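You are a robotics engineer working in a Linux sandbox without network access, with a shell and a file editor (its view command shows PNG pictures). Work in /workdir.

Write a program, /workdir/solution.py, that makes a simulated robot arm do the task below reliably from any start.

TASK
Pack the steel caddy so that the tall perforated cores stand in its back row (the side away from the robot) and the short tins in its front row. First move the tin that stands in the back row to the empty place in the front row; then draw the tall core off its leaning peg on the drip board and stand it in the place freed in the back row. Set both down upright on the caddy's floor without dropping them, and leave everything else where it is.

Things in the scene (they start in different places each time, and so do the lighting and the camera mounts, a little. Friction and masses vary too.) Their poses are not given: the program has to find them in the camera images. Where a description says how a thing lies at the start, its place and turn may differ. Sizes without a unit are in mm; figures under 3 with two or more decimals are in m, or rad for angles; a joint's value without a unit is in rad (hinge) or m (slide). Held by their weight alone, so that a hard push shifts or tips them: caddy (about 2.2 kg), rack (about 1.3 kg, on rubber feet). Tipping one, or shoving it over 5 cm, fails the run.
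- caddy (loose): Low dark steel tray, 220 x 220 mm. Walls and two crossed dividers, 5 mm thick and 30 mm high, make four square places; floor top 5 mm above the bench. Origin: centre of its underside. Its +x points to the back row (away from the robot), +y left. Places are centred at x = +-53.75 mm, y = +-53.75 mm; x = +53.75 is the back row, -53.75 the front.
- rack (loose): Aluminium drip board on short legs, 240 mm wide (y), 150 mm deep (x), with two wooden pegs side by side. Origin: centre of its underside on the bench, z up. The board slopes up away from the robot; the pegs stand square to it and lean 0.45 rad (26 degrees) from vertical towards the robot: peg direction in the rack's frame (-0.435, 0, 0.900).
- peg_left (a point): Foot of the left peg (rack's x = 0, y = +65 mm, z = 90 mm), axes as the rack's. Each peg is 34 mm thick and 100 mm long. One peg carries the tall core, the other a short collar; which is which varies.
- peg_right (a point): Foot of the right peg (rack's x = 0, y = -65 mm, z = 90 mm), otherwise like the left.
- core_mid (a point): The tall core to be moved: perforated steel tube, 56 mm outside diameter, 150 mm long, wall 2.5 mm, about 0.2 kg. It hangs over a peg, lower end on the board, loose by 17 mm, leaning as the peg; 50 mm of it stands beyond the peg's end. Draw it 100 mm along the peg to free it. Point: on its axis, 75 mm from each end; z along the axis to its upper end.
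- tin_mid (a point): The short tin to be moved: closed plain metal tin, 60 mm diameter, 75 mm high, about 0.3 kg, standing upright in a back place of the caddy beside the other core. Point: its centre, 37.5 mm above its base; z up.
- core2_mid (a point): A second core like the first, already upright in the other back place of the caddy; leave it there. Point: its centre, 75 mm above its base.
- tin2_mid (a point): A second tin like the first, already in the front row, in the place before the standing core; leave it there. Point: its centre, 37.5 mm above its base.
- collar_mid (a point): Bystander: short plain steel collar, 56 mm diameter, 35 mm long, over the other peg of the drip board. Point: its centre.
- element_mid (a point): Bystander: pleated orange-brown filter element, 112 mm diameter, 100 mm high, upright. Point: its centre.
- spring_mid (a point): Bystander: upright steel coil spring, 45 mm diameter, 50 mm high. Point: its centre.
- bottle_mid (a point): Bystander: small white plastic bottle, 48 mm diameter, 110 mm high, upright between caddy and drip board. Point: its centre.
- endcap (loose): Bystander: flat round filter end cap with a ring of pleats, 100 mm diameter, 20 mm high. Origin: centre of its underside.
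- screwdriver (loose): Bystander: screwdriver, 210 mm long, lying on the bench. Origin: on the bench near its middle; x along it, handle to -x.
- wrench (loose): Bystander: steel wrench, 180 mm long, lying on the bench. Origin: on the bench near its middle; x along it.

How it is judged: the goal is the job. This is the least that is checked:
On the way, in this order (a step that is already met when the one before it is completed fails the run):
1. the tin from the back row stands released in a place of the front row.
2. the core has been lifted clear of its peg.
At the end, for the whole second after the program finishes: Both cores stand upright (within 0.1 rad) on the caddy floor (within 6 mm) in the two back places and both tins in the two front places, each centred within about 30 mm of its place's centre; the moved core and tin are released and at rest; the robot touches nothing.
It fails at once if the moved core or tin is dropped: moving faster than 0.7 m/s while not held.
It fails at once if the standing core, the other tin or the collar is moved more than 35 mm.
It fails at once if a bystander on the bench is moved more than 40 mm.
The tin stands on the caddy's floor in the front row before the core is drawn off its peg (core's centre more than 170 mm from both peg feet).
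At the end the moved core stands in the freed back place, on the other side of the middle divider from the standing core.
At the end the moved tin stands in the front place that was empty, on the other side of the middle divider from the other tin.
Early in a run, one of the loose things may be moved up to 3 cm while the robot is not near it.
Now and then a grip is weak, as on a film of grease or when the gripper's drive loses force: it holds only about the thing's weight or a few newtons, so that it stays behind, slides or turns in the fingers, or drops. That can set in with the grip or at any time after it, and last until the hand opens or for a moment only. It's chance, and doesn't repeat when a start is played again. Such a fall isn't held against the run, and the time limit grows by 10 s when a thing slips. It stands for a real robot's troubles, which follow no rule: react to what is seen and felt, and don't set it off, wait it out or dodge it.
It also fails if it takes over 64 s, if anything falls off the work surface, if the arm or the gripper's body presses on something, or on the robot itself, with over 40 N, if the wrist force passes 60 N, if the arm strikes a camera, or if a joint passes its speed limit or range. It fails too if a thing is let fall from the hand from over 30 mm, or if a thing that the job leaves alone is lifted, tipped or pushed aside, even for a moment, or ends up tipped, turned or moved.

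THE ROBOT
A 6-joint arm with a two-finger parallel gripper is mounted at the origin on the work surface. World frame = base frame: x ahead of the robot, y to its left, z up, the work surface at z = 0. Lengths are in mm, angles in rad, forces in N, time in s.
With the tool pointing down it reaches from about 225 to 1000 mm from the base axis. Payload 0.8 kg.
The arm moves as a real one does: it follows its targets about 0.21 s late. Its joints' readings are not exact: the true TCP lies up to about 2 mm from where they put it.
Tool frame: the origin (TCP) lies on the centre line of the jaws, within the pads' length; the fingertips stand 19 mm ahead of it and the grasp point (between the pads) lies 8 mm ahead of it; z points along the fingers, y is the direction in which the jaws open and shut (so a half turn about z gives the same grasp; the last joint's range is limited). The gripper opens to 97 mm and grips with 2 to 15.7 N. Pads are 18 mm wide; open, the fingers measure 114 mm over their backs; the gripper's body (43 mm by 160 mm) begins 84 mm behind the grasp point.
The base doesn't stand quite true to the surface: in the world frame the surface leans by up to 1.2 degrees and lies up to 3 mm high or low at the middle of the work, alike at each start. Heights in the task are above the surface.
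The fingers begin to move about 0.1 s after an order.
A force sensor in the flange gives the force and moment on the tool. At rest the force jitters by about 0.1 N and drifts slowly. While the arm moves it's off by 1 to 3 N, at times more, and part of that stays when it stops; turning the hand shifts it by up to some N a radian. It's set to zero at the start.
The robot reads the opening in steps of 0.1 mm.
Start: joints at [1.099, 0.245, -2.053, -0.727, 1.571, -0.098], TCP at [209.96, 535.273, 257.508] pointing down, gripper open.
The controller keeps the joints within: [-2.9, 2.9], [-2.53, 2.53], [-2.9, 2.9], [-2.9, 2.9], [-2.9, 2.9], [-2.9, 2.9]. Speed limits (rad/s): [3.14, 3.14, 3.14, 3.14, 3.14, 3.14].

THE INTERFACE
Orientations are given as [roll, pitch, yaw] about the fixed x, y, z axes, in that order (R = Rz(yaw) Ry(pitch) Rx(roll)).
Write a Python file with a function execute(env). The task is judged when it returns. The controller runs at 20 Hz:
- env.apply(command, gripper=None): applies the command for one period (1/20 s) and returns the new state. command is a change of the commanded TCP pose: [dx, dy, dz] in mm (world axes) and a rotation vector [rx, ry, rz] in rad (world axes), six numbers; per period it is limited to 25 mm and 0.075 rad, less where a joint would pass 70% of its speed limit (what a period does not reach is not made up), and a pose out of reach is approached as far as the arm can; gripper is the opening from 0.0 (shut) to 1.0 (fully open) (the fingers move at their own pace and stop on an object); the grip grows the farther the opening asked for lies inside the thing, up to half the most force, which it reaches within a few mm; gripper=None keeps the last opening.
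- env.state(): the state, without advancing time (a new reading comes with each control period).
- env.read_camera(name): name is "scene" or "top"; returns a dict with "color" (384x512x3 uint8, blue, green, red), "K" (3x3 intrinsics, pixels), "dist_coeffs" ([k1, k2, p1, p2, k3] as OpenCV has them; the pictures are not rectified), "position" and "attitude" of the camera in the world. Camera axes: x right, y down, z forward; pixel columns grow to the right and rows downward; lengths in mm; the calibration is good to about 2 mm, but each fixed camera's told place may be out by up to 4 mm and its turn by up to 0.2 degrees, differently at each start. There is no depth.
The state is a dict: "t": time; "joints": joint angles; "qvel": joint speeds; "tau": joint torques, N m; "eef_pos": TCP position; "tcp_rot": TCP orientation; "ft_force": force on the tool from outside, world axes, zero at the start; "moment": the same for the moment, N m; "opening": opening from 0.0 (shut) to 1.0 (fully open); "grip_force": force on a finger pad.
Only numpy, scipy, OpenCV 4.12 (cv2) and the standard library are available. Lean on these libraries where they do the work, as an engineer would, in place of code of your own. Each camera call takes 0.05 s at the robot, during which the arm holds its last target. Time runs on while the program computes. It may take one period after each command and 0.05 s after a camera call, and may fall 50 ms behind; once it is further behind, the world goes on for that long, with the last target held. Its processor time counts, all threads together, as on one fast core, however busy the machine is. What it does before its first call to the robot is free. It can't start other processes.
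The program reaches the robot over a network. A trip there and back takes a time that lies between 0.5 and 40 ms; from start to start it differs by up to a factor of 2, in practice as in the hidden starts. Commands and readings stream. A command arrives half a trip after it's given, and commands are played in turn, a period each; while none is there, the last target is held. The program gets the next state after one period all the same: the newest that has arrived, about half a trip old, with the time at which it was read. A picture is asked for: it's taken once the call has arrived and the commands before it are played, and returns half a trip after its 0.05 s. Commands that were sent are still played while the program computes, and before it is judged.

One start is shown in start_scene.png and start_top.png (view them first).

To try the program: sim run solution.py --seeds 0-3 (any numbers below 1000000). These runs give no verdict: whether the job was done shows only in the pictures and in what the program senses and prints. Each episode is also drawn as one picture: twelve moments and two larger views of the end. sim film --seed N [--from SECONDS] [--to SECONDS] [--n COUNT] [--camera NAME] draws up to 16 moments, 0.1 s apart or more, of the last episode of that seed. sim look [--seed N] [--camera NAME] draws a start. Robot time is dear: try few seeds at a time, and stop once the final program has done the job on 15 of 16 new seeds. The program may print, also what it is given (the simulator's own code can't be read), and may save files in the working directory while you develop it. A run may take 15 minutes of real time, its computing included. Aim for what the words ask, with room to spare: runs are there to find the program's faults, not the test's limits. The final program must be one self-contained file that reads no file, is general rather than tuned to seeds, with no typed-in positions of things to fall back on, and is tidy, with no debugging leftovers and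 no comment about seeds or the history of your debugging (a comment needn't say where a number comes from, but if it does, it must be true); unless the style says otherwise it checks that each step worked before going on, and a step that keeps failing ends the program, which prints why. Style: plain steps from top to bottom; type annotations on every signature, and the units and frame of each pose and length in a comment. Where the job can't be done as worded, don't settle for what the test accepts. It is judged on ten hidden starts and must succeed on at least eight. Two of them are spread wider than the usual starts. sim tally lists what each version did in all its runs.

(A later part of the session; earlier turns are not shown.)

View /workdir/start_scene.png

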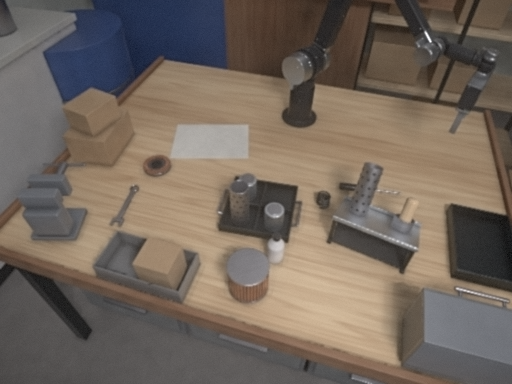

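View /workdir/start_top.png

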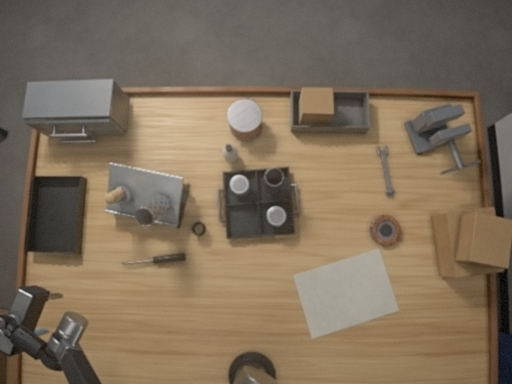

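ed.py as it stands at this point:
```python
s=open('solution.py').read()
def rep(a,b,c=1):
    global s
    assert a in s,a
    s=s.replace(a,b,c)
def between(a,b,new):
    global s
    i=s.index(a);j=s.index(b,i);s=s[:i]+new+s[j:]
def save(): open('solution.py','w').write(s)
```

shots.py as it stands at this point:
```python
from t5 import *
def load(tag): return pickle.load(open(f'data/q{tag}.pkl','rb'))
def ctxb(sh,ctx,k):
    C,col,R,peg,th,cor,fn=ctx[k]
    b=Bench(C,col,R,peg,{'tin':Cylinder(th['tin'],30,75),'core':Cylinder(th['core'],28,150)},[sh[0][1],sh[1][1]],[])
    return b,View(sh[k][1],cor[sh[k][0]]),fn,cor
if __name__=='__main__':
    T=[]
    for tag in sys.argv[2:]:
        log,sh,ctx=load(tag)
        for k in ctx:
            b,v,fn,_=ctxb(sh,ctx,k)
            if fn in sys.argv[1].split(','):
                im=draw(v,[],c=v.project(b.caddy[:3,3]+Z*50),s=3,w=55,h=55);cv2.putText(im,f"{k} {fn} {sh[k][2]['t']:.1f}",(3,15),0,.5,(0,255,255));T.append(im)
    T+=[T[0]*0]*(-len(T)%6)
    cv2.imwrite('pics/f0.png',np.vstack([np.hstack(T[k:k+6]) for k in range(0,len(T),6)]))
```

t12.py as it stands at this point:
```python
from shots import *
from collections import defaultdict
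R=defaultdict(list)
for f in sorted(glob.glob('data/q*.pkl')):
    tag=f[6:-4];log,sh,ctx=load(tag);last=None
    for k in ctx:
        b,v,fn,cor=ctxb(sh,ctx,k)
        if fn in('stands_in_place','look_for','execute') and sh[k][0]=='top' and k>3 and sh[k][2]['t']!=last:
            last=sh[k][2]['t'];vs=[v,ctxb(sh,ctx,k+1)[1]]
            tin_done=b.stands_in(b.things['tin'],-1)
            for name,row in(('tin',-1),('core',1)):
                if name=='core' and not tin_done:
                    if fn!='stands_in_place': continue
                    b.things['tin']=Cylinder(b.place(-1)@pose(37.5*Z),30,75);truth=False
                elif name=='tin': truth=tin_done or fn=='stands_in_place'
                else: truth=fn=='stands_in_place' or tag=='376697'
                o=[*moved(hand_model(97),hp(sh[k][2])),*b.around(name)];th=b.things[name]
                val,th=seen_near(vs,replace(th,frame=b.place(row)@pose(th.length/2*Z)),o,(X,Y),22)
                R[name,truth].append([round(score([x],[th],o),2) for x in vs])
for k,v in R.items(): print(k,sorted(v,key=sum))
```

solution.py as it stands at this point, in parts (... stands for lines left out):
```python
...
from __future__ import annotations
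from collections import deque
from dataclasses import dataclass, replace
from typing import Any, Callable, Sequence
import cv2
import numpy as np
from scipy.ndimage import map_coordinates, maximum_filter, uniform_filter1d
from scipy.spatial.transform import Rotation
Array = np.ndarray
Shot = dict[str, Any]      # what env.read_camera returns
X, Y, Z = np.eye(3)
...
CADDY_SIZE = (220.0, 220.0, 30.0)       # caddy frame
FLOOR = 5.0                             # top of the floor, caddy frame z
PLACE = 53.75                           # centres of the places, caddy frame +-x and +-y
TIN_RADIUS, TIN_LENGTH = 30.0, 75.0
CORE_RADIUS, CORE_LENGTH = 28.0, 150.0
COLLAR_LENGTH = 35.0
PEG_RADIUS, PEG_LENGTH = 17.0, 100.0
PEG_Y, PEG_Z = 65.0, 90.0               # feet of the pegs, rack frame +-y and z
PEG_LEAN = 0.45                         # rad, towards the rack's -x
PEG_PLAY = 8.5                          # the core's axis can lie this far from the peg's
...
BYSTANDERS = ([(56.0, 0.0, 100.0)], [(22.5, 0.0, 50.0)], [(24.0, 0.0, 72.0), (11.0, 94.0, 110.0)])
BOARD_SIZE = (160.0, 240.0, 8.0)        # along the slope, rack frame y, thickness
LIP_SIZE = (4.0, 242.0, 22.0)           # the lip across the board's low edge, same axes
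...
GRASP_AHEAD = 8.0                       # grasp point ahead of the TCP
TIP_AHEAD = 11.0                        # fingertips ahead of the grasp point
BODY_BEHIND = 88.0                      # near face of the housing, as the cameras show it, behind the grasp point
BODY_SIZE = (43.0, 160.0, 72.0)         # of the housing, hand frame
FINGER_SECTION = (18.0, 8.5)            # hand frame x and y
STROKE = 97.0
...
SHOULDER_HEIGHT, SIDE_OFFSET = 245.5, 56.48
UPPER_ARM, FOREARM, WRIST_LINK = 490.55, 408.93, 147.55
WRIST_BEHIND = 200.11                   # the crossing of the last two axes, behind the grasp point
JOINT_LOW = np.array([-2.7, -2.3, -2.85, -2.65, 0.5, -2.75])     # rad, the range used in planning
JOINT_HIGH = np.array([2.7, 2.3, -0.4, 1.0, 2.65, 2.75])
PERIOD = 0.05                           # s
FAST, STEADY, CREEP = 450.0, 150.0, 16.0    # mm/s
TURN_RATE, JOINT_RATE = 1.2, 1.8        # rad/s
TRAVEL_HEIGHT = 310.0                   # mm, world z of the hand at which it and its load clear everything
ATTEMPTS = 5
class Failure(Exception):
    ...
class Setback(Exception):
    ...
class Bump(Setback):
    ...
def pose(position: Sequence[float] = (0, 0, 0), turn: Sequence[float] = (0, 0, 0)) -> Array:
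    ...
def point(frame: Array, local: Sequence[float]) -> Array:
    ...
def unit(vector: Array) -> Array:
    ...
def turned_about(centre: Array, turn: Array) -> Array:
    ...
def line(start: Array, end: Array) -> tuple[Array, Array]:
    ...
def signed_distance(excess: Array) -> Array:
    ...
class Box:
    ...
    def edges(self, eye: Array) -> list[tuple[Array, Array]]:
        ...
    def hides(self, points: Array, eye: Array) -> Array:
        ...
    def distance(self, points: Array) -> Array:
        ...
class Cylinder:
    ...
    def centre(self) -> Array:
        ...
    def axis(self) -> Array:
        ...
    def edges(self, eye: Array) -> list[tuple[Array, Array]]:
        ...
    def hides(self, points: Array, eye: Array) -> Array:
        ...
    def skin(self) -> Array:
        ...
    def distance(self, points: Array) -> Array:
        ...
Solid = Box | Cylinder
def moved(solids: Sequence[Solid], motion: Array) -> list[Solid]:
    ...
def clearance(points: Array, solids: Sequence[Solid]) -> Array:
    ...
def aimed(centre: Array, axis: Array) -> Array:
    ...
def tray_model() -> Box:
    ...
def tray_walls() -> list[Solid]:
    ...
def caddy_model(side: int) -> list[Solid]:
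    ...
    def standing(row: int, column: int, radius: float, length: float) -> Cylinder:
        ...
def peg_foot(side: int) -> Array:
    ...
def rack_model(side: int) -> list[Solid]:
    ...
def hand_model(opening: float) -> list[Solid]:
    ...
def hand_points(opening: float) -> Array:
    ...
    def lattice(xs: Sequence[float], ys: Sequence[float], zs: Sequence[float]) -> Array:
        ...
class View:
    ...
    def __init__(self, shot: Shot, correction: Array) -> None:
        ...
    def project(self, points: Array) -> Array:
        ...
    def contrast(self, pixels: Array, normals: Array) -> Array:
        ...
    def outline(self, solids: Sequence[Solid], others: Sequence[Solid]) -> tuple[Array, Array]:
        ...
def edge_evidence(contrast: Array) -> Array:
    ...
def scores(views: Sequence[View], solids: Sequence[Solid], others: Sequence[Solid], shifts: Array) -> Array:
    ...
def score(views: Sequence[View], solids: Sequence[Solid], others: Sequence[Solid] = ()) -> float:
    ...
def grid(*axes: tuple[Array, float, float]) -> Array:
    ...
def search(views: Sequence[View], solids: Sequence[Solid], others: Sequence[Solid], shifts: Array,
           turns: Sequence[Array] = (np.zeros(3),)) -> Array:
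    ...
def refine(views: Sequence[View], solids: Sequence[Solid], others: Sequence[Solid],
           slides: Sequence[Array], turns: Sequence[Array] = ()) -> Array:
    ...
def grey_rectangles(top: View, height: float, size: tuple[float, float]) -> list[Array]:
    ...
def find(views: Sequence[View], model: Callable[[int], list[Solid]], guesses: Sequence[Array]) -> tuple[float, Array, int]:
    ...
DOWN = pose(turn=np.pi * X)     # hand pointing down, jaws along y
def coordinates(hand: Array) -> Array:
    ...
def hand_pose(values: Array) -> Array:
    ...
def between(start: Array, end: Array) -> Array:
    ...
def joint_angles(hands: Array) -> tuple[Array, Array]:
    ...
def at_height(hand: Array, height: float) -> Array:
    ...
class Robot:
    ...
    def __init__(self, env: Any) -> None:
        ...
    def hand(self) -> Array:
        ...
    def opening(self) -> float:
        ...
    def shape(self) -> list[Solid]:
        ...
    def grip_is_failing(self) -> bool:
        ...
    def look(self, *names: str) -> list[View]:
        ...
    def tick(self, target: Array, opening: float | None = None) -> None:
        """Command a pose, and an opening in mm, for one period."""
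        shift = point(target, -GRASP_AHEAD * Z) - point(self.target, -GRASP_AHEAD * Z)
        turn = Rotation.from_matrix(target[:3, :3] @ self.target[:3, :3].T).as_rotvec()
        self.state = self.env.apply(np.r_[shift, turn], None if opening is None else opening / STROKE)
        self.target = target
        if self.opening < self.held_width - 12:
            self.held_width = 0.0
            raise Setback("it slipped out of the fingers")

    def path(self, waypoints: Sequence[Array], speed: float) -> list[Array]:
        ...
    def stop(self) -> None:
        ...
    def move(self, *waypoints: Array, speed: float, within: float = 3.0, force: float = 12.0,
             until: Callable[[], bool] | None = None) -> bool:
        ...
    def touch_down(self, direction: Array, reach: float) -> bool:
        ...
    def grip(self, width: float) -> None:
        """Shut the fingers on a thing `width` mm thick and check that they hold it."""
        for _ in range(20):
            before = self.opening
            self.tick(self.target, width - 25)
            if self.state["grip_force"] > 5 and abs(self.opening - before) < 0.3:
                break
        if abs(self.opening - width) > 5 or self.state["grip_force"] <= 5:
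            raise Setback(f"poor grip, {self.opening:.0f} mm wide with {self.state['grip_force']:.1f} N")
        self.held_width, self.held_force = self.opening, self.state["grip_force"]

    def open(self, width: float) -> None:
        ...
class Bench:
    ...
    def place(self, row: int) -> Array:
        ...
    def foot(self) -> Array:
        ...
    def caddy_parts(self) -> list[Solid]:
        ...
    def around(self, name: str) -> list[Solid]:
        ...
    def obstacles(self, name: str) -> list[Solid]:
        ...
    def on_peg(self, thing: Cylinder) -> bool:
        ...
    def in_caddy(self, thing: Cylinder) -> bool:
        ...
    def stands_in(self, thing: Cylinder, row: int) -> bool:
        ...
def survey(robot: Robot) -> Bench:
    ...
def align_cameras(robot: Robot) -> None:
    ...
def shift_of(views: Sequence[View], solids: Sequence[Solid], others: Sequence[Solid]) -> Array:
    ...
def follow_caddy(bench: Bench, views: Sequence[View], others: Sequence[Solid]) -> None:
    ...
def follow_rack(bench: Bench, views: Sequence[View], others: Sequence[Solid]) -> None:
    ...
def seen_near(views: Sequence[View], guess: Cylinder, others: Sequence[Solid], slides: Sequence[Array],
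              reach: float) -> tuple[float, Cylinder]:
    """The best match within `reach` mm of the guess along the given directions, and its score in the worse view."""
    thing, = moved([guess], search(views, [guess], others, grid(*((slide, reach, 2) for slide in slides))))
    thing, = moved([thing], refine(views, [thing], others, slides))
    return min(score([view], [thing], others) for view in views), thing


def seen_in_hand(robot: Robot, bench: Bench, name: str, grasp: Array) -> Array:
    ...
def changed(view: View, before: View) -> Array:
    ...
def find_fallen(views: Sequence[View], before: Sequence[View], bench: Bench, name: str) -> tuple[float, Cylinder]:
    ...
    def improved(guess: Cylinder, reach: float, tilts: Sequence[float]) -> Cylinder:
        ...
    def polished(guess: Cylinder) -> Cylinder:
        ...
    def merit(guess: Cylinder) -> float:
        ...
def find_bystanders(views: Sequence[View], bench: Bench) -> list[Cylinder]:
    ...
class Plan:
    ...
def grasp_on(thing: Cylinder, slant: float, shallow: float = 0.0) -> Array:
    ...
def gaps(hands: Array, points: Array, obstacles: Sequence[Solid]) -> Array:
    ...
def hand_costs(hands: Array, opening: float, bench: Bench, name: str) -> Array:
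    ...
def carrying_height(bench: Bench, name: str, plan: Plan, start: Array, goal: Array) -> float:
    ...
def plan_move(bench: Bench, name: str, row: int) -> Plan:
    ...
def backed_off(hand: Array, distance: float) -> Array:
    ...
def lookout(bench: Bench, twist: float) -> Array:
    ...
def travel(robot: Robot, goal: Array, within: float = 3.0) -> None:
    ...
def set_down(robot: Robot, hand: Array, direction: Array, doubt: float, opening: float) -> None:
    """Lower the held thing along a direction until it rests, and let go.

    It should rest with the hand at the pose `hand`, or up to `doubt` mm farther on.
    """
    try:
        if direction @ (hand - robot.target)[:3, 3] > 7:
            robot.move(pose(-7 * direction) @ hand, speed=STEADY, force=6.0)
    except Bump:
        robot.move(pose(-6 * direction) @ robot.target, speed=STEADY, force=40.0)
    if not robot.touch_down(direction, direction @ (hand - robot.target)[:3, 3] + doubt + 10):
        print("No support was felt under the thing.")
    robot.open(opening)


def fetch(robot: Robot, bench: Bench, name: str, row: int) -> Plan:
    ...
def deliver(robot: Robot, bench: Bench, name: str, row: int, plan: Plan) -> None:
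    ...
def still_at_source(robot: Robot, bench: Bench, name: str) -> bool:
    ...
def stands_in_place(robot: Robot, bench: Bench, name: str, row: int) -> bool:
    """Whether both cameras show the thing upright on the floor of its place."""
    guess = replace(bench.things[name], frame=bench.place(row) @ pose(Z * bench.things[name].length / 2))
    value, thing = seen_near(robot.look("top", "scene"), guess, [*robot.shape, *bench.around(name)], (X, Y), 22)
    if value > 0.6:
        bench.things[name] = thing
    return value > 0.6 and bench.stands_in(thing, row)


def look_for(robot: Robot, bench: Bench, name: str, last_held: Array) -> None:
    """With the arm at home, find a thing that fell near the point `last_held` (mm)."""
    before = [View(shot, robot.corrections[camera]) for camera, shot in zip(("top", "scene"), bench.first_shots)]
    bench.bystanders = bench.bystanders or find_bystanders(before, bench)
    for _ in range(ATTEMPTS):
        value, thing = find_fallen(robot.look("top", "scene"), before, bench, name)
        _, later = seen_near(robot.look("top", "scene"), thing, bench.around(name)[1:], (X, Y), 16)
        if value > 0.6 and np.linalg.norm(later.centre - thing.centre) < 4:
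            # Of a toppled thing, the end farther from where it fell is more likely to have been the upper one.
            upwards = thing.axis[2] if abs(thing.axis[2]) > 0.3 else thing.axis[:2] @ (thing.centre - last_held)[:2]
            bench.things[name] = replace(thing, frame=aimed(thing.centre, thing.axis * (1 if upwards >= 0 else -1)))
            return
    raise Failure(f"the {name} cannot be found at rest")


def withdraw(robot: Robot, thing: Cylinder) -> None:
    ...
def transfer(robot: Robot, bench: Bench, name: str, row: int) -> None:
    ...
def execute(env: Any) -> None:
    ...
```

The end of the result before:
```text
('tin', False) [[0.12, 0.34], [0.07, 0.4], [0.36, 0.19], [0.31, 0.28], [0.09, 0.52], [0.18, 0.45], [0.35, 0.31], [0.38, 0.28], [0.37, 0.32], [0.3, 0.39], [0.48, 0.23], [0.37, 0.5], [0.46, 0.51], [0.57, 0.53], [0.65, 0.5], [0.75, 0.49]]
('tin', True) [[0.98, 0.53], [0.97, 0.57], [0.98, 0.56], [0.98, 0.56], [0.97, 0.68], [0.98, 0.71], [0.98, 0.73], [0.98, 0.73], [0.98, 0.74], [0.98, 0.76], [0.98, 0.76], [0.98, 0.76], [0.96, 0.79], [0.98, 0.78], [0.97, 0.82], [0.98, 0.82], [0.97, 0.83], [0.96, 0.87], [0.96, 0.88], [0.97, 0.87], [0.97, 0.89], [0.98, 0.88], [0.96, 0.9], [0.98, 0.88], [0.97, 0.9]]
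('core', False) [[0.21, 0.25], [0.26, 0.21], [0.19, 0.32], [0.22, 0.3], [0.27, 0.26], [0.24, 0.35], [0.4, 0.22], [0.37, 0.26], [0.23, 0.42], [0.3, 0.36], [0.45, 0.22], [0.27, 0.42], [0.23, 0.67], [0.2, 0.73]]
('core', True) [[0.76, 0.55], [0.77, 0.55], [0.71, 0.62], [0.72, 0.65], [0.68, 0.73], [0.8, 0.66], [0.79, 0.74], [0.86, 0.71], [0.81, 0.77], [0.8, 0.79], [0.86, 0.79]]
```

```bash
cd /workdir; python3 - <<'E'
from ed import *
rep("along the given directions, and its score in the worse view.","along the given directions, and its score.")
rep("    return min(score([view], [thing], others) for view in views), thing","    return float(np.mean([score([view], [thing], others) for view in views])), thing")
rep('''    if value > 0.6:
        bench.things[name] = thing
    return value > 0.6 and bench.stands_in(thing, row)''','''    if value < {"tin": 0.69, "core": 0.55}[name] or not bench.stands_in(thing, row):
        return False
    bench.things[name] = thing
    return True''')
rep("8, 0.45","8, 0.42");rep("22, 0.78","22, 0.7")
rep('''        if abs(self.opening - width) > 5 or self''','''        if not -4 < self.opening - width < 12 or self''')
rep("self.held_width, self.held_force = self.opening,","self.held_width, self.held_force = width,")
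rep("self.held_width - 12","self.held_width - 10")
rep('''            bench.things[name] = replace(thing, frame=aimed(thing.centre, thing.axis * (1 if upwards >= 0 else -1)))
''','''            # Nothing here rests at a slight tilt: that close to upright, it stands.
            axis = Z if abs(thing.axis[2]) > np.cos(0.28) else thing.axis * (1 if upwards >= 0 else -1)
            bench.things[name] = replace(thing, frame=aimed(thing.centre, axis))
''')
rep("[:4]\n","[:6]\n")
save()
E
cat > t13.py <<'E'
from shots import *
rng=np.random.default_rng(0)
for f in sorted(glob.glob('data/q*.pkl')):
    tag=f[6:-4];log,sh,ctx=load(tag)
    b,_,_,cor=ctxb(sh,ctx,6);v=View(sh[0][1],cor['top'])
    rk=lambda G,F:int(np.argmin([np.linalg.norm((g-F)[:2,3]) for g in G]))
    out=[rk(grey_rectangles(v,25,(220,220)),b.caddy),rk(grey_rectangles(v,90,(150,240)),b.rack)]
    # shift the prior by 30 mm and 0.12 rad, then follow from the hover pictures
    S=moved(hand_model(97),hp(sh[6][2]));e=[]
    for a in np.arange(4)*np.pi/2+rng.random():
        b,x,_,_=ctxb(sh,ctx,6);t0=b.things['tin'].centre;M=pose((30*np.cos(a),30*np.sin(a),0))@turned_about(b.caddy[:3,3],rng.choice([-.12,.12])*Z)
        b.caddy=M@b.caddy;b.things['tin'],=moved([b.things['tin']],M)
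        follow_caddy(b,[x],[*S,b.things['tin']]);val,th=seen_near([x],b.things['tin'],[*S,*b.around('tin')],(X,Y),24);e.append(np.linalg.norm(th.centre-t0))
    ks=[k for k in ctx if ctx[k][-1]=='fetch' and sh[k][0]=='top'];e2=[]
    for a in (np.arange(4)*np.pi/2+rng.random() if ks else []):
        k=ks[0];b,x,_,_=ctxb(sh,ctx,k);y=ctxb(sh,ctx,k-1)[1];t0=b.things['core'].centre
        b.rack=pose((30*np.cos(a),30*np.sin(a),0))@turned_about(b.rack[:3,3],rng.choice([-.12,.12])*Z)@b.rack
        follow_rack(b,[x,y],moved(hand_model(97),hp(sh[k][2])));e2.append(np.linalg.norm(b.things['core'].centre-t0))
    rel=[round(l[0]['eef_pos'][2]-8-b.caddy[2,3],1) for l,p in zip(log[1:],log) if l[2]>p[2]+.2 and l[0]['grip_force']>5]
    print(tag,out,np.array(e),np.array(e2),np.array(rel))
E
OPENBLAS_NUM_THREADS=1 python3 t13.py
```

```text
353760 [0, 2] [2.  2.1 2.1 2.1] [] [59.3 89.6]
357376 [1, 2] [1.9 1.9 1.9 1.9] [] [63.8]
359831 [0, 0] [1.1 1.  1.1 1.1] [0.6 0.3 0.6 0.3] [57.3 95.3]
360417 [0, 2] [1.2 1.2 1.2 1.1] [4.8 5.  5.1 5.2] [57.2 94.5]
363526 [0, 2] [3.  3.  3.  2.9] [0.3 1.6 0.3 3.9] [57.2 96.8]
364958 [0, 2] [0.9 1.  0.9 0.9] [1.  5.5 5.5 0.7] [57.3 97.1]
365477 [0, 1] [3.2 3.2 3.1 3.2] [] [62.2 97.5]
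371372 [0, 2] [1.3 1.3 1.3 1.3] [0.5 1.  1.1 1.3] [57.  94.5]
376697 [0, 0] [3.4 3.5 3.3 3.3] [0.6 0.5 0.3 0.5] [57.4 92.7 95.6]
382630 [0, 0] [1.7 1.6 1.5 1.7] [0.6 0.6 0.6 0.7] [57.3 93.4]
389567 [0, 0] [0.2 0.2 0.2 0.3] [0.3 0.2 0.2 0.2] [57.3 93.7]
393538 [0, 2] [3.3 3.3 3.3 3.3] [] [59.6 37.9]
```

```bash
cd /workdir; python3 - <<'E'
from ed import *
rep("+ doubt + 10):","+ doubt + 8):")
save()
E
cat > fault.txt <<'E'

import os
_deliver = deliver
_F = {'n': -1, 'done': set(), 'len': 0, 'g': 0}
PLANS = [dict(tin=(3, 4, 64), core=(14, 1, 97)), dict(tin=(4, 1, 97), core=(36, 4, 62)), dict(core=(20, 4, 62))]
try: K = int(open('/workdir/k.txt').read())
except Exception: K = 0
open('/workdir/k.txt', 'w').write(str(K + 1))
def deliver(robot, bench, name, row, plan):
    p = PLANS[K % len(PLANS)]
    if name not in _F['done'] and name in p:
        _F['done'].add(name); a, _F['len'], _F['g'] = p[name]; _F['n'] = a + _F['len']
        print('   inject', name, p[name])
    return _deliver(robot, bench, name, row, plan)
def FAULT(s, g):
    _F['n'] -= 1
    if 0 <= _F['n'] < _F['len']: return _F['g'] / 97
    return s.g
E
cat solution.py devtail.txt fault.txt | grep -v "^_trace('\(follow\|align\)" > devf.py; echo 0 > k.txt; for s in 8 9 10; do sim run devf.py --seeds $s; done | sed 's/array//g; s/np.float64//g; s/  peaks (.*limit)://'
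```

```text
seed 8: ran (33.54 s, 1.24 s of it while the program computed)
 {'wrist_N': 10.76, 'joint_speed': 0.57}
  printed:
       plan_move (([ 616.4, -251. ,   58.6,    0. ,   -0. ,    0. ,    1.7]), ([ 0. ,  0. , 12.5, -0. , -0. ,  0. ,  1.6]), (0.0), 97.0)
       seen_near (0.86, ([2. , 1.4, 0. ]))
       seen_in_hand (([0., 0., 0.]), 0.0)
       inject tin (3, 4, 64)
    9.4 s, tin: it slipped out of the fingers.
       seen_near (0.89, ([9.5, 4.6, 0. ]))
       plan_move (([ 625.4, -248.3,   58.6,    0. ,   -0. ,    0. ,    1.7]), ([ 0. ,  0. , 12.5, -0. , -0. ,  0. ,  1.6]), (0.0), 97.0)
       seen_near (0.86, ([-1.2, -0.6,  0. ]))
       seen_in_hand (([0., 0., 0.]), 0.0)
       seen_in_hand (([0., 0., 0.]), 0.0)
       seen_near (0.9, ([ 2.9, -1.2,  0. ]))
    21.1 s: the tin stands in its place.
       plan_move (([548.1, 269.5, 171.7,   0.1,  -0.4,   0. ,   1.8]), ([ 0. ,  0. , 17. , -0. , -0. ,  0. ,  1.6]), (0.0), 97.0)
       seen_near (0.52, ([ 0.1, -0.6,  0. ]))
       plan_move (([549.5, 269.6, 172.5,   0.1,  -0.4,   0. ,   1.8]), ([ 0. ,  0. , 17. , -0. , -0. ,  0. ,  1.6]), (0.0), 97.0)
       seen_in_hand (([0., 0., 0.]), 0.0)
       inject core (14, 1, 97)
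       seen_in_hand (([ 0. ,  0. , 26.5]), 0.0)
       seen_near (0.7, ([-6.2,  2. ,  0. ]))
    32.1 s: the core stands in its place.
    tag 387556
seed 8 drawn, picture: /workdir/pics/film_35_8.png
1 run
seed 9: ran (33.28 s, 1.21 s of it while the program computed)
 {'wrist_N': 8.54, 'joint_speed': 0.56}
  printed:
       plan_move (([ 666.3, -199.7,   53.6,    0. ,   -0. ,    0. ,    1.7]), ([ 0. ,  0. , 12.5, -0. , -0. ,  0. ,  1.6]), (0.0), 97.0)
       seen_near (0.96, ([3.4, 1.9, 0. ]))
       seen_in_hand (([0., 0., 0.]), 0.0)
       inject tin (4, 1, 97)
    9.8 s, tin: it slipped out of the fingers.
       seen_near (0.96, ([-7.4,  4.7,  0. ]))
       plan_move (([ 657.1, -195.6,   53.6,    0. ,   -0. ,    0. ,    1.7]), ([ 0. ,  0. , 12.5, -0. , -0. ,  0. ,  1.6]), (0.0), 97.0)
       seen_near (0.93, ([0.6, 1.4, 0. ]))
       seen_in_hand (([0., 0., 0.]), 0.0)
       seen_in_hand (([0., 0., 0.]), 0.0)
       seen_near (0.92, ([ 3.5, -1.6,  0. ]))
    21.4 s: the tin stands in its place.
       plan_move (([512.3, 235.4, 173.1,  -0. ,  -0.4,  -0. ,   1.5]), ([ 0. ,  0. , 17. , -0. , -0. ,  0. ,  1.6]), (0.0), 97.0)
       seen_near (0.57, ([0. , 0.1, 0. ]))
       plan_move (([513. , 235.5, 173.4,  -0. ,  -0.4,  -0. ,   1.5]), ([ 0. ,  0. , 17. , -0. , -0. ,  0. ,  1.6]), (0.0), 97.0)
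       seen_in_hand (([0., 0., 0.]), 0.0)
       inject core (36, 4, 62)
    27.7 s, core: it slipped out of the fingers.
       seen_near (0.23, ([ -1.2, -10.6,   0. ]))
       seen_near (0.76, ([-0.5,  4.1,  0. ]))
    31.8 s: the core stands in its place.
    tag 364784
seed 9 drawn, picture: /workdir/pics/film_36_9.png
1 run
seed 10: ran (46.03 s, 4.62 s of it while the program computed)
 {'wrist_N': 12.99, 'joint_speed': 0.57}
  printed:
       plan_move (([ 611.9, -148.9,   50.5,   -0. ,   -0. ,    0. ,    1.4]), ([ 0. ,  0. , 12.5, -0. , -0. ,  0. ,  1.6]), (0.0), 97.0)
       seen_near (0.92, ([ 0.9, -0.4,  0. ]))
       seen_in_hand (([0., 0., 0.]), 0.0)
       seen_in_hand (([0., 0., 0.]), 0.0)
       seen_near (0.91, ([ 2.2, -0.5,  0. ]))
    14.9 s: the tin stands in its place.
       plan_move (([549. , 279.1, 168.9,  -0.1,  -0.4,   0. ,   1.4]), ([ 0. ,  0. , 17. , -0. , -0. ,  0. ,  1.6]), (0.0), 97.0)
       seen_near (0.59, ([-0. , -0.3,  0. ]))
       plan_move (([549.8, 279. , 169.4,  -0.1,  -0.4,  -0. ,   1.4]), ([ 0. ,  0. , 17. , -0. , -0. ,  0. ,  1.6]), (0.0), 97.0)
       seen_in_hand (([0., 0., 0.]), 0.0)
       inject core (20, 4, 62)
    20.7 s, core: it slipped out of the fingers.
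       seen_near (0.13, ([ -1.5, -10.4,   0. ]))
       seen_near (0.38, ([14.1, 24.3,  0. ]))
       find_bystanders [(56.0, ([787.2,  12.8,  47.1])), (22.5, ([467.2,  37.8,  22.1])), (24.0, ([622.2,   7.8,  52.1]))]
       find_fallen (0.96, ([ 588. , -171.9,   48.3]), ([-5.7, -8. ,  1.8]))
       seen_near (0.75, ([0.1, 0.1, 0. ]))
       plan_move (([ 597.7, -158.3,   45.3,   -0.5,    0.6,    0. ,    1. ]), ([ 0. ,  0. , 17. ,  1. , -0. , -0. ,  1.6]), (-2.9), 97.0)
       seen_near (0.84, ([-0.,  0.,  0.]))
       seen_in_hand (([0., 0., 0.]), 0.0)
       seen_in_hand (([0., 0., 0.]), 0.0)
       seen_near (0.76, ([1.2, 0.5, 0. ]))
    44.6 s: the core stands in its place.
    tag 392416
seed 10 drawn, picture: /workdir/pics/film_37_10.png
1 run
```

View /workdir/pics/film_37_10.png

```bash
cd /workdir; sed -n '/^def survey/,$p' solution.py; sed -n 1,75p solution.py; awk 'length>120' solution.py | wc -l; wc -l solution.py
```

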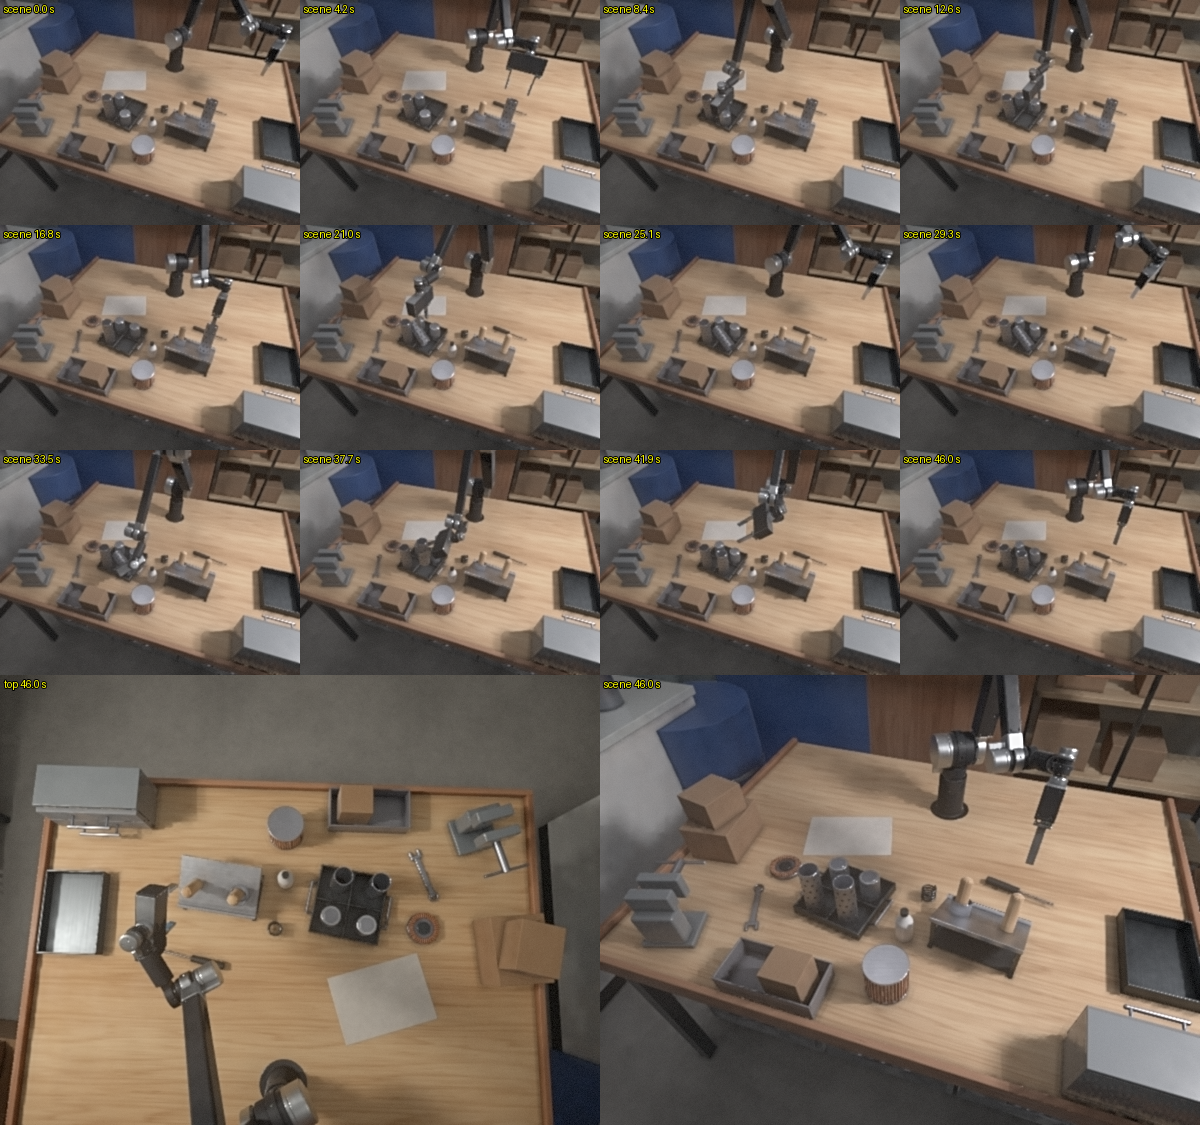

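```text
def survey(robot: Robot) -> Bench:
    """Find the caddy, the rack and the two things to move."""
    for _ in range(ATTEMPTS):
        views = robot.look("top", "scene")
        caddy_score, caddy, column = find(views, caddy_model, grey_rectangles(views[0], 25, CADDY_SIZE[:2]))
        rack_score, rack, peg = find(views, rack_model, grey_rectangles(views[0], PEG_Z, (150, BOARD_SIZE[1])))
        if caddy_score > 0.5 and rack_score > 0.42:
            things = {"tin": moved(caddy_model(column), caddy)[1], "core": moved(rack_model(peg), rack)[1]}
            return Bench(caddy, column, rack, peg, things, [view.shot for view in views], [])
    raise Failure(f"caddy and rack not both recognised (scores {caddy_score:.2f} and {rack_score:.2f})")


def align_cameras(robot: Robot) -> None:
    """Correct each camera's place so that it sees the hand where the joints put it."""
    for name, view in zip(("top", "scene"), robot.look("top", "scene")):
        right, down = view.axes.T[:2]
        motion = search([view], robot.shape, (), grid((right, 14, 1), (down, 14, 1)))
        motion = refine([view], moved(robot.shape, motion), (), (right, down)) @ motion
        if score([view], moved(robot.shape, motion)) < 0.45:
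            print(f"The {name} camera does not show the hand clearly; its told place is kept.")
        else:
            robot.corrections[name] = robot.corrections[name] - motion[:3, 3]


def shift_of(views: Sequence[View], solids: Sequence[Solid], others: Sequence[Solid]) -> Array:
    """World motion of solids that may have been pushed along the bench; with two views their height too."""
    motion = search(views, solids, others, grid((X, 40, 4), (Y, 40, 4)), np.outer(np.arange(-4, 5) * 0.04, Z))
    return refine(views, moved(solids, motion), others, (X, Y, Z)[:len(views) + 1], (Z,)) @ motion


def follow_caddy(bench: Bench, views: Sequence[View], others: Sequence[Solid]) -> None:
    """Update the caddy's pose, and with it that of the things in it."""
    motion = shift_of(views, bench.caddy_parts(), others)
    if score(views, moved(bench.caddy_parts(), motion), others) < 0.4:
        raise Setback("the caddy is not where it was seen")
    for name, thing in bench.things.items():
        if bench.in_caddy(thing):
            bench.things[name], = moved([thing], motion)
    bench.caddy = motion @ bench.caddy


def follow_rack(bench: Bench, views: Sequence[View], others: Sequence[Solid]) -> None:
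    """Update the pose of the rack with the core on its peg."""
    solids = moved(rack_model(bench.peg), bench.rack)
    motion = shift_of(views, solids, others)
    if score(views, moved(solids, motion), others) < 0.4:
        raise Setback("the rack with the core is not where it was seen")
    bench.rack = motion @ bench.rack
    bench.things["core"] = moved(solids, motion)[1]


def seen_near(views: Sequence[View], guess: Cylinder, others: Sequence[Solid], slides: Sequence[Array],
              reach: float) -> tuple[float, Cylinder]:
    """The best match within `reach` mm of the guess along the given directions, and its score."""
    thing, = moved([guess], search(views, [guess], others, grid(*((slide, reach, 2) for slide in slides))))
    thing, = moved([thing], refine(views, [thing], others, slides))
    return float(np.mean([score([view], [thing], others) for view in views])), thing


def seen_in_hand(robot: Robot, bench: Bench, name: str, grasp: Array) -> Array:
    """The grasp (hand in the thing's frame) as the scene camera shows it: the thing may have slid or turned."""
    views, hand = robot.look("scene"), robot.hand
    others = [*robot.shape, *bench.around(name)]
    expected = replace(bench.things[name], frame=hand @ np.linalg.inv(grasp))
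    depth, jaws = expected.length / 2 - grasp[2, 3] + TIP_AHEAD, hand[:3, 1]
    unmoved = scores(views, [expected], others, grid((expected.axis, 4, 2), (np.cross(jaws, expected.axis), 4, 2))).max()
    matches = []
    for angle in 0.06 * np.arange(-12, 13):
        turned, = moved([expected], turned_about(hand[:3, 3], angle * jaws))
        shifts = grid((turned.axis, depth / 2 + 2, 2), (np.cross(jaws, turned.axis), 6, 2)) - turned.axis * depth / 2
        values = scores(views, [turned], others, shifts)
        matches.append((values.max() - 0.15 * abs(angle), pose(shifts[values.argmax()]) @ turned.frame))
    value, frame = max(matches, key=lambda match: match[0])
    return np.linalg.inv(frame) @ hand if value > unmoved + 0.1 else grasp


def changed(view: View, before: View) -> Array:
    """Image of where something grey has appeared (1) or not (0); what is as dark as the caddy counts half."""
    exposure = np.median(view.grey / (before.grey + 1e-3))
    difference = np.abs(cv2.blur(view.colour - exposure * before.colour, (3, 3))).max(2)
    tint = cv2.blur(view.warmth, (2, 2)) / (view.grey + 10)
    dark = view.grey < 0.5 * np.percentile(view.grey, 70)
    not_wood = np.where(dark, 0.5, tint < 0.8 * np.percentile(tint, 70))
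    return (np.clip((difference - 5) / 8, 0, 1) * not_wood).astype(np.float32)


def find_fallen(views: Sequence[View], before: Sequence[View], bench: Bench, name: str) -> tuple[float, Cylinder]:
    """Merit and pose of the named thing, however it lies, among what has changed in the top and scene views."""
    thing, others, obstacles = bench.things[name], bench.around(name)[1:], bench.obstacles(name)[:-1]
    masks = [changed(view, old) for view, old in zip(views, before)]

    # The volume that both cameras see as changed.
    cell, corner = 8.0, np.array([40.0, -640.0, 12.0])     # mm
    cells = corner + cell * np.moveaxis(np.indices((115, 170, 26)), 0, -1)
    filled = np.ones(cells.shape[:3], np.float32)
    for view, mask in zip(views, masks):
        pixels = view.project(cells).reshape(len(cells), -1, 2).astype(np.float32)
        filled *= np.sqrt(cv2.remap(cv2.GaussianBlur(mask, None, 4), pixels, None, cv2.INTER_LINEAR)).reshape(filled.shape)
    centres = cells[filled > 0.3]
    centres = centres[clearance(centres[:, None], obstacles) > thing.radius - 9]
    centres = centres[np.argsort(-map_coordinates(filled, (centres - corner).T / cell, order=0))[:1200]]

    def improved(guess: Cylinder, reach: float, tilts: Sequence[float]) -> Cylinder:
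        x, y, z = guess.frame[:3, :3].T
        shifts = grid((x, reach, 4), (y, reach, 4), (z, reach * thing.length / TIN_LENGTH, 4))
        return moved([guess], search(views, [guess], others, shifts, [a * x + b * y for a in tilts for b in tilts]))[0]

    def polished(guess: Cylinder) -> Cylinder:
        return moved([guess], refine(views, [guess], others, (X, Y, Z), guess.frame[:3, :2].T))[0]

    def merit(guess: Cylinder) -> float:
        """High if its outline is seen and new, its inside has changed, and it neither floats nor cuts into anything."""
        skin, inside = point(guess.frame, guess.skin()), point(guess.frame, 0.8 * guess.skin()[::3])
        seen = np.mean([score([view], [guess], others) - 0.3 * score([old], [guess], others)
                        + 0.3 * map_coordinates(mask, view.project(inside).T[::-1], order=0).mean()
                        for view, old, mask in zip(views, before, masks)])
        return float(seen - max(abs(clearance(skin, obstacles)) - 4, 0) / 100)

    # For each direction of the axis, the two best centres that lie apart; then the best of these are fitted closely.
    rough = []
    for index, rise in enumerate(np.linspace(1, 0, 100)):
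        axis = np.r_[np.sqrt(1 - rise ** 2) * np.array([np.cos(2.4 * index), np.sin(2.4 * index)]), rise]
        spines = centres[:, None] + np.outer(np.linspace(-1, 1, 5) * (thing.length / 2 - 12), axis)
        fill = map_coordinates(filled, np.moveaxis(spines - corner, -1, 0) / cell, order=1).mean(-1)
        for _ in range(2):
            if fill.max(initial=0) > 0.3:
                centre = centres[fill.argmax()]
                rough.append(improved(replace(thing, frame=aimed(centre, axis)), 8, (0,)))
                fill[np.linalg.norm(centres - centre, axis=1) < 45] = 0
    close = [polished(guess) for guess in sorted(rough, key=merit, reverse=True)[:14]]
    close += [polished(improved(guess, 4, (-0.15, 0, 0.15))) for guess in sorted(close, key=merit, reverse=True)[:3]]
    return max(((merit(guess), guess) for guess in close), key=lambda match: match[0], default=(0.0, thing))


def find_bystanders(views: Sequence[View], bench: Bench) -> list[Cylinder]:
    """The tall bystanders, as far as the top and scene views show them around the caddy and the rack."""
    middle, found = (bench.caddy[:3, 3] + bench.rack[:3, 3]) / 2, []
    known = [*moved(caddy_model(bench.column), bench.caddy), *moved(rack_model(bench.peg), bench.rack)]
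    for parts in BYSTANDERS:
        radius, height, matches = parts[0][0], parts[-1][2], []
        for tile in middle + grid((X, 360, 120), (Y, 240, 120)):
            shifts = grid((X, 60, 5), (Y, 60, 5))
            shifts = shifts[clearance((tile + shifts)[:, None] + np.outer((15, 50, 90), Z), [*known, *found]) > radius - 5]
            if len(shifts):
                guess = [Cylinder(pose(tile + Z * (low + high) / 2), size, high - low) for size, low, high in parts]
                values = np.prod([scores([view], [part], (), shifts) for view in views for part in guess], 0) ** (0.5 / len(guess))
                matches.append((values.max(), Cylinder(pose(tile + shifts[values.argmax()] + Z * height / 2), radius, height)))
        value, bystander = max(matches, key=lambda match: match[0])
        if value > 0.3:
            found.append(bystander)
    return found


# ---------------------------------------------------------------- planning

@dataclass(frozen=True)
class Plan:
    pick: Array         # pose of the hand at the grip
    lift: Array         # mm, the shift that takes the thing clear
    grasp: Array        # hand in the thing's frame (origin at its centre, z to the end that is to be up)
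    roll: float         # rad, the thing's turn about z in its place's frame
    opening: float      # mm, of the fingers before the grip


def grasp_on(thing: Cylinder, slant: float, shallow: float = 0.0) -> Array:
    """Hand in the thing's frame: above its centre, jaws along x, `slant` rad off its axis, `shallow` mm short of it."""
    return pose(Z * min(thing.length / 6, 17), np.pi / 2 * Z) @ pose(turn=slant * Y) @ DOWN @ pose(-shallow * Z)


def gaps(hands: Array, points: Array, obstacles: Sequence[Solid]) -> Array:
    """For each hand pose, the room (mm) left by points of the hand frame and by the fourth joint's housing."""
    placed = points @ hands[:, :3, :3].transpose(0, 2, 1) + hands[:, None, :3, 3]
    return np.minimum(clearance(placed, obstacles), clearance(joint_angles(hands)[1][:, None], obstacles) - 90)


def hand_costs(hands: Array, opening: float, bench: Bench, name: str) -> Array:
    """How awkward each pose of the hand is; infinite if it or the way there is out of range, or if it collides."""
    facing = np.arctan2(bench.caddy[1, 0], bench.caddy[0, 0])
    values = coordinates(hands)
    lean, twist = np.linalg.norm(values[:, 3:6], axis=1), values[:, 6]
    usable = (lean < 1.15) & (np.abs(twist) < 2.8)
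    for shift in (pose(), pose(240 * Z)):
        for stand_off in (pose(), pose(-90 * Z)):
            angles = joint_angles(shift @ hands[usable] @ stand_off)[0] if usable.any() else np.zeros((0, 6))
            usable[usable] = ((angles > JOINT_LOW) & (angles < JOINT_HIGH)).all(1)
    gap = np.full(len(hands), -np.inf)
    if usable.any():
        gap[usable] = gaps(hands[usable], hand_points(opening), bench.obstacles(name))
    costs = lean ** 2 + 0.05 * np.abs(twist - facing - np.pi / 2) + 0.02 * np.maximum(10 - gap, 0) ** 2
    return np.where(gap > -1.5, costs, np.inf)


def carrying_height(bench: Bench, name: str, plan: Plan, start: Array, goal: Array) -> float:
    """The least world z (mm) at which the hand can take the held thing from one pose to another with room to spare."""
    thing, obstacles = bench.things[name], bench.obstacles(name)
    points = np.vstack([hand_points(2 * thing.radius), point(np.linalg.inv(plan.grasp), thing.skin())])
    for height in np.arange(max(start[2, 3], goal[2, 3]), TRAVEL_HEIGHT, 20):
        hands = np.array([hand_pose(values) for values in between(at_height(start, height), at_height(goal, height))])
        if gaps(hands, points, obstacles).min() > thing.length / 5:
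            return height
    return TRAVEL_HEIGHT


def plan_move(bench: Bench, name: str, row: int) -> Plan:
    """The least awkward grasp by which the thing can be both taken where it is and stood in its place."""
    thing = bench.things[name]
    rolls = np.pi / 12 * np.arange(-12, 12)
    turns = np.array([pose(turn=roll * Z) for roll in rolls])
    standing = bench.place(row) @ pose(Z * thing.length / 2)

    if bench.on_peg(thing):
        # Gripping and drawing ease the core towards the middle of its play on the peg.
        grasp = grasp_on(thing, 0)
        to_peg = -bench.foot()[:3, :2] @ point(np.linalg.inv(bench.foot()), thing.centre)[:2]
        roll = rolls[hand_costs(standing @ turns @ grasp, STROKE, bench, name).argmin()]
        return Plan(pose(0.4 * to_peg) @ thing.frame @ grasp, thing.axis * (PEG_LENGTH + 20) + 0.5 * to_peg,
                    grasp, roll, STROKE)

    ends = [thing.frame, thing.frame @ DOWN]
    frames = np.vstack([end @ turns for end in ends])
    options = []
    for slant in (0.0, 0.4, -0.4, 0.7, -0.7, 1.0, -1.0):
        if options and min(cost for cost, _ in options) < slant ** 2:
            break
        for shallow, opening in ((0, STROKE), (0, 2 * thing.radius + 18), (6, 2 * thing.radius + 18)):
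            grasp = grasp_on(thing, slant, shallow)
            picking = hand_costs(frames @ grasp, opening, bench, name) + 0.3 * (frames[:, :3, 2] @ thing.axis < 0)
            placing = hand_costs(standing @ turns @ grasp, opening, bench, name)
            cost = picking.min() + placing.min() + 0.1 * shallow + 0.02 * (STROKE - opening)
            options.append((cost, Plan(frames[picking.argmin()] @ grasp, 45 * Z, grasp, rolls[placing.argmin()], opening)))
    cost, plan = min(options, key=lambda option: option[0])
    if np.isinf(cost):
        raise Failure(f"the {name} lies where the fingers cannot get round it")
    return plan


# ---------------------------------------------------------------- handling

def backed_off(hand: Array, distance: float) -> Array:
    """The pose `distance` mm back along the fingers."""
    return hand @ pose(-distance * Z)


def lookout(bench: Bench, twist: float) -> Array:
    """Pose of the hand above the core's peg, where both cameras see it and the caddy; twist in rad."""
    return bench.foot() @ pose(Z * (CORE_LENGTH + 60), twist * Z) @ DOWN


def travel(robot: Robot, goal: Array, within: float = 3.0) -> None:
    """Go to a pose, by way of the travel height unless it is close by."""
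    change = coordinates(goal) - coordinates(robot.target)
    if np.linalg.norm(change[:2]) < 45 and np.linalg.norm(change[3:]) < 0.45:
        robot.move(goal, speed=FAST / 2, within=within)
    else:
        robot.move(at_height(robot.target, TRAVEL_HEIGHT), at_height(goal, TRAVEL_HEIGHT), goal, speed=FAST, within=within)


def set_down(robot: Robot, hand: Array, direction: Array, doubt: float, opening: float) -> None:
    """Lower the held thing along a direction until it rests, and let go.

    It should rest with the hand at the pose `hand`, or up to `doubt` mm farther on.
    """
    try:
        if direction @ (hand - robot.target)[:3, 3] > 7:
            robot.move(pose(-7 * direction) @ hand, speed=STEADY, force=6.0)
    except Bump:
        robot.move(pose(-6 * direction) @ robot.target, speed=STEADY, force=40.0)
    if not robot.touch_down(direction, direction @ (hand - robot.target)[:3, 3] + doubt + 8):
        print("No support was felt under the thing.")
    robot.open(opening)


def fetch(robot: Robot, bench: Bench, name: str, row: int) -> Plan:
    """Grip the thing and lift it clear."""
    thing, plan = bench.things[name], plan_move(bench, name, row)
    stand_off = thing.length / 2 - plan.grasp[2, 3] + TIP_AHEAD + 45    # mm
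    travel(robot, backed_off(plan.pick, stand_off))
    robot.open(plan.opening)

    # Look once more from close by, as the thing may have been shifted.
    views = robot.look("scene")
    if bench.on_peg(thing):
        follow_rack(bench, robot.look("top") + views, robot.shape)
        slides, reach = [bench.rack[:3, 1]], 8
    elif bench.stands_in(thing, 1):
        follow_caddy(bench, views, [*robot.shape, thing])
        slides, reach = [X, Y], 24
    else:
        slides, reach = [plan.pick[:3, 1]], 8
    value, seen = seen_near(views, bench.things[name], [*robot.shape, *bench.around(name)], slides, reach)
    if value < 0.35:
        raise Setback("it is not where it was seen")
    bench.things[name] = seen
    plan = plan_move(bench, name, row) if bench.on_peg(seen) else replace(plan, pick=pose(seen.centre - thing.centre) @ plan.pick)

    robot.move(backed_off(plan.pick, stand_off - 15), plan.pick, speed=STEADY, within=2.0)
    robot.grip(2 * thing.radius)
    try:
        firm = robot.move(pose(plan.lift) @ plan.pick, speed=STEADY, until=robot.grip_is_failing)
    except Bump:
        firm = False

    # A thing that did not come along properly goes back to where it was, to be gripped afresh.
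    up, held = unit(plan.lift), seen_in_hand(robot, bench, name, plan.grasp)
    sag = max(up @ (robot.hand @ (np.linalg.inv(plan.grasp) - np.linalg.inv(held)))[:3, 3], 0)     # mm
    if sag > 7 or not firm:
        set_down(robot, pose(sag * up) @ plan.pick, -up, sag, plan.opening)
        raise Setback(f"it did not come along firmly ({sag:.0f} mm of sliding seen) and was put back")
    return plan


def deliver(robot: Robot, bench: Bench, name: str, row: int, plan: Plan) -> None:
    """Carry the held thing over its place and stand it there."""
    thing = bench.things[name]
    standing = pose(Z * thing.length / 2, plan.roll * Z)    # place frame
    above = pose(Z * 0.6 * thing.length) @ bench.place(row) @ standing @ plan.grasp
    height = carrying_height(bench, name, plan, robot.target, above)
    try:
        robot.move(at_height(robot.target, height), at_height(above, height), above, speed=FAST if height > 150 else FAST / 2)
    except Bump:    # it hangs lower than it was gripped
        robot.move(at_height(robot.target, height + 40), at_height(above, height + 40), speed=STEADY)

    # Allow for a shift of the caddy, and for the thing's sliding or turning in the fingers.
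    held = seen_in_hand(robot, bench, name, plan.grasp)
    follow_caddy(bench, robot.look("scene"), [*robot.shape, replace(thing, frame=robot.hand @ np.linalg.inv(held))])
    hand = bench.place(row) @ standing @ held
    over = at_height(hand, robot.target[2, 3])
    if np.linalg.norm((over - robot.target)[:3, 3]) > 4:
        robot.move(over, speed=STEADY)
    set_down(robot, hand, -Z, max((held - plan.grasp)[2, 3], 0), plan.opening)


def still_at_source(robot: Robot, bench: Bench, name: str) -> bool:
    """Whether the scene camera shows the core on its peg or the tin in the back row."""
    thing, others = bench.things[name], [*robot.shape, *bench.around(name)]
    if name == "core":
        guess, slides, reach, least = moved(rack_model(bench.peg), bench.rack)[1], [bench.rack[:3, 1]], 8, 0.42
    else:
        guess, slides, reach, least = replace(thing, frame=bench.place(1) @ pose(Z * thing.length / 2)), (X, Y), 22, 0.7
    value, thing = seen_near(robot.look("scene"), guess, others, slides, reach)
    if value > least:
        bench.things[name] = thing
    return value > least


def stands_in_place(robot: Robot, bench: Bench, name: str, row: int) -> bool:
    """Whether both cameras show the thing upright on the floor of its place."""
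    guess = replace(bench.things[name], frame=bench.place(row) @ pose(Z * bench.things[name].length / 2))
    value, thing = seen_near(robot.look("top", "scene"), guess, [*robot.shape, *bench.around(name)], (X, Y), 22)
    if value < {"tin": 0.69, "core": 0.55}[name] or not bench.stands_in(thing, row):
        return False
    bench.things[name] = thing
    return True


def look_for(robot: Robot, bench: Bench, name: str, last_held: Array) -> None:
    """With the arm at home, find a thing that fell near the point `last_held` (mm)."""
    before = [View(shot, robot.corrections[camera]) for camera, shot in zip(("top", "scene"), bench.first_shots)]
    bench.bystanders = bench.bystanders or find_bystanders(before, bench)
    for _ in range(ATTEMPTS):
        value, thing = find_fallen(robot.look("top", "scene"), before, bench, name)
        _, later = seen_near(robot.look("top", "scene"), thing, bench.around(name)[1:], (X, Y), 16)
        if value > 0.6 and np.linalg.norm(later.centre - thing.centre) < 4:
            # Of a toppled thing, the end farther from where it fell is more likely to have been the upper one.
            upwards = thing.axis[2] if abs(thing.axis[2]) > 0.3 else thing.axis[:2] @ (thing.centre - last_held)[:2]
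            # Nothing here rests at a slight tilt: that close to upright, it stands.
            axis = Z if abs(thing.axis[2]) > np.cos(0.28) else thing.axis * (1 if upwards >= 0 else -1)
            bench.things[name] = replace(thing, frame=aimed(thing.centre, axis))
            return
    raise Failure(f"the {name} cannot be found at rest")


def withdraw(robot: Robot, thing: Cylinder) -> None:
    """Take the hand away from the thing, setting that down first if it is still held."""
    opening = max(robot.opening, 2 * thing.radius + 18)
    if robot.held_width:
        set_down(robot, pose(Z * (thing.radius - robot.target[2, 3])) @ robot.target, -Z, 0, opening)
    robot.open(opening)
    if robot.target[2, 3] < 250:
        robot.move(backed_off(robot.target, 85), speed=FAST / 2, within=30.0)


def transfer(robot: Robot, bench: Bench, name: str, row: int) -> None:
    """Stand the named thing in its place of a row (+1 back, -1 front), trying again after a setback."""
    for _ in range(ATTEMPTS):
        try:
            plan = fetch(robot, bench, name, row)
            deliver(robot, bench, name, row, plan)
            delivered = True
        except Setback as setback:
            print(f"{robot.state['t']:.1f} s, {name}: {setback}.")
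            delivered = False
        last_held = robot.hand[:3, 3]
        withdraw(robot, bench.things[name])
        if not delivered and still_at_source(robot, bench, name):
            continue

        for viewpoint in (lookout(bench, np.pi / 2), robot.home) if delivered else (robot.home,):
            travel(robot, viewpoint, within=5.0)
            if stands_in_place(robot, bench, name, row):
                break
        else:
            look_for(robot, bench, name, last_held)
        if bench.stands_in(bench.things[name], row):
            print(f"{robot.state['t']:.1f} s: the {name} stands in its place.")
            return
    raise Failure(f"the {name} is not in its place after {ATTEMPTS} attempts")


def execute(env: Any) -> None:
    robot = Robot(env)
    try:
        # 1. Find the caddy and the rack.
        bench = survey(robot)

        # 2. Show the hand broadside to both cameras, correct their places by it, and measure again.
        travel(robot, lookout(bench, 0.0), within=1.5)
        align_cameras(robot)
        views = robot.look("top", "scene")
        follow_caddy(bench, views, [*robot.shape, bench.things["tin"]])
        follow_rack(bench, views, robot.shape)

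        # 3. The tin goes from the back row to the front row.
        transfer(robot, bench, "tin", -1)

        # 4. The core goes from its peg to the back row.
        transfer(robot, bench, "core", 1)
    except (Failure, Setback) as reason:
        print(f"Stopped at {robot.state['t']:.1f} s: {reason}.")
"""Pack the caddy: tin from the back row to the front row, then the core from its peg to the back row.

Lengths are in mm, angles in rad, forces in N and times in s. A pose is a 4x4 matrix; poses and
points are in the world frame unless a comment names another one.
"""
from __future__ import annotations

from collections import deque
from dataclasses import dataclass, replace
from typing import Any, Callable, Sequence

import cv2
import numpy as np
from scipy.ndimage import map_coordinates, maximum_filter, uniform_filter1d
from scipy.spatial.transform import Rotation

Array = np.ndarray
Shot = dict[str, Any]      # what env.read_camera returns
X, Y, Z = np.eye(3)

# The things, in mm.
CADDY_SIZE = (220.0, 220.0, 30.0)       # caddy frame
FLOOR = 5.0                             # top of the floor, caddy frame z
PLACE = 53.75                           # centres of the places, caddy frame +-x and +-y
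TIN_RADIUS, TIN_LENGTH = 30.0, 75.0
CORE_RADIUS, CORE_LENGTH = 28.0, 150.0
COLLAR_LENGTH = 35.0
PEG_RADIUS, PEG_LENGTH = 17.0, 100.0
PEG_Y, PEG_Z = 65.0, 90.0               # feet of the pegs, rack frame +-y and z
PEG_LEAN = 0.45                         # rad, towards the rack's -x
PEG_PLAY = 8.5                          # the core's axis can lie this far from the peg's
# Element, spring and bottle (body and cap) as upright cylinders: radius, lowest and highest z.
BYSTANDERS = ([(56.0, 0.0, 100.0)], [(22.5, 0.0, 50.0)], [(24.0, 0.0, 72.0), (11.0, 94.0, 110.0)])
BOARD_SIZE = (160.0, 240.0, 8.0)        # along the slope, rack frame y, thickness
LIP_SIZE = (4.0, 242.0, 22.0)           # the lip across the board's low edge, same axes

# The gripper, in mm. "Hand" is the tool frame shifted to the grasp point.
GRASP_AHEAD = 8.0                       # grasp point ahead of the TCP
TIP_AHEAD = 11.0                        # fingertips ahead of the grasp point
BODY_BEHIND = 88.0                      # near face of the housing, as the cameras show it, behind the grasp point
BODY_SIZE = (43.0, 160.0, 72.0)         # of the housing, hand frame
FINGER_SECTION = (18.0, 8.5)            # hand frame x and y
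STROKE = 97.0

# The arm's links, in mm, fitted to its joint and TCP readings.
SHOULDER_HEIGHT, SIDE_OFFSET = 245.5, 56.48
UPPER_ARM, FOREARM, WRIST_LINK = 490.55, 408.93, 147.55
WRIST_BEHIND = 200.11                   # the crossing of the last two axes, behind the grasp point
JOINT_LOW = np.array([-2.7, -2.3, -2.85, -2.65, 0.5, -2.75])     # rad, the range used in planning
JOINT_HIGH = np.array([2.7, 2.3, -0.4, 1.0, 2.65, 2.75])

PERIOD = 0.05                           # s
FAST, STEADY, CREEP = 450.0, 150.0, 16.0    # mm/s
TURN_RATE, JOINT_RATE = 1.2, 1.8        # rad/s
TRAVEL_HEIGHT = 310.0                   # mm, world z of the hand at which it and its load clear everything
ATTEMPTS = 5


class Failure(Exception):
    """The job cannot go on."""


class Setback(Exception):
    """A step went wrong, but the thing can be fetched again."""


class Bump(Setback):
    """The hand or its load met something."""


# ---------------------------------------------------------------- geometry

def pose(position: Sequence[float] = (0, 0, 0), turn: Sequence[float] = (0, 0, 0)) -> Array:
    """Pose from a position (mm) and a rotation vector (rad), both in the parent frame."""
    result = np.eye(4)
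16
1040 solution.py
```

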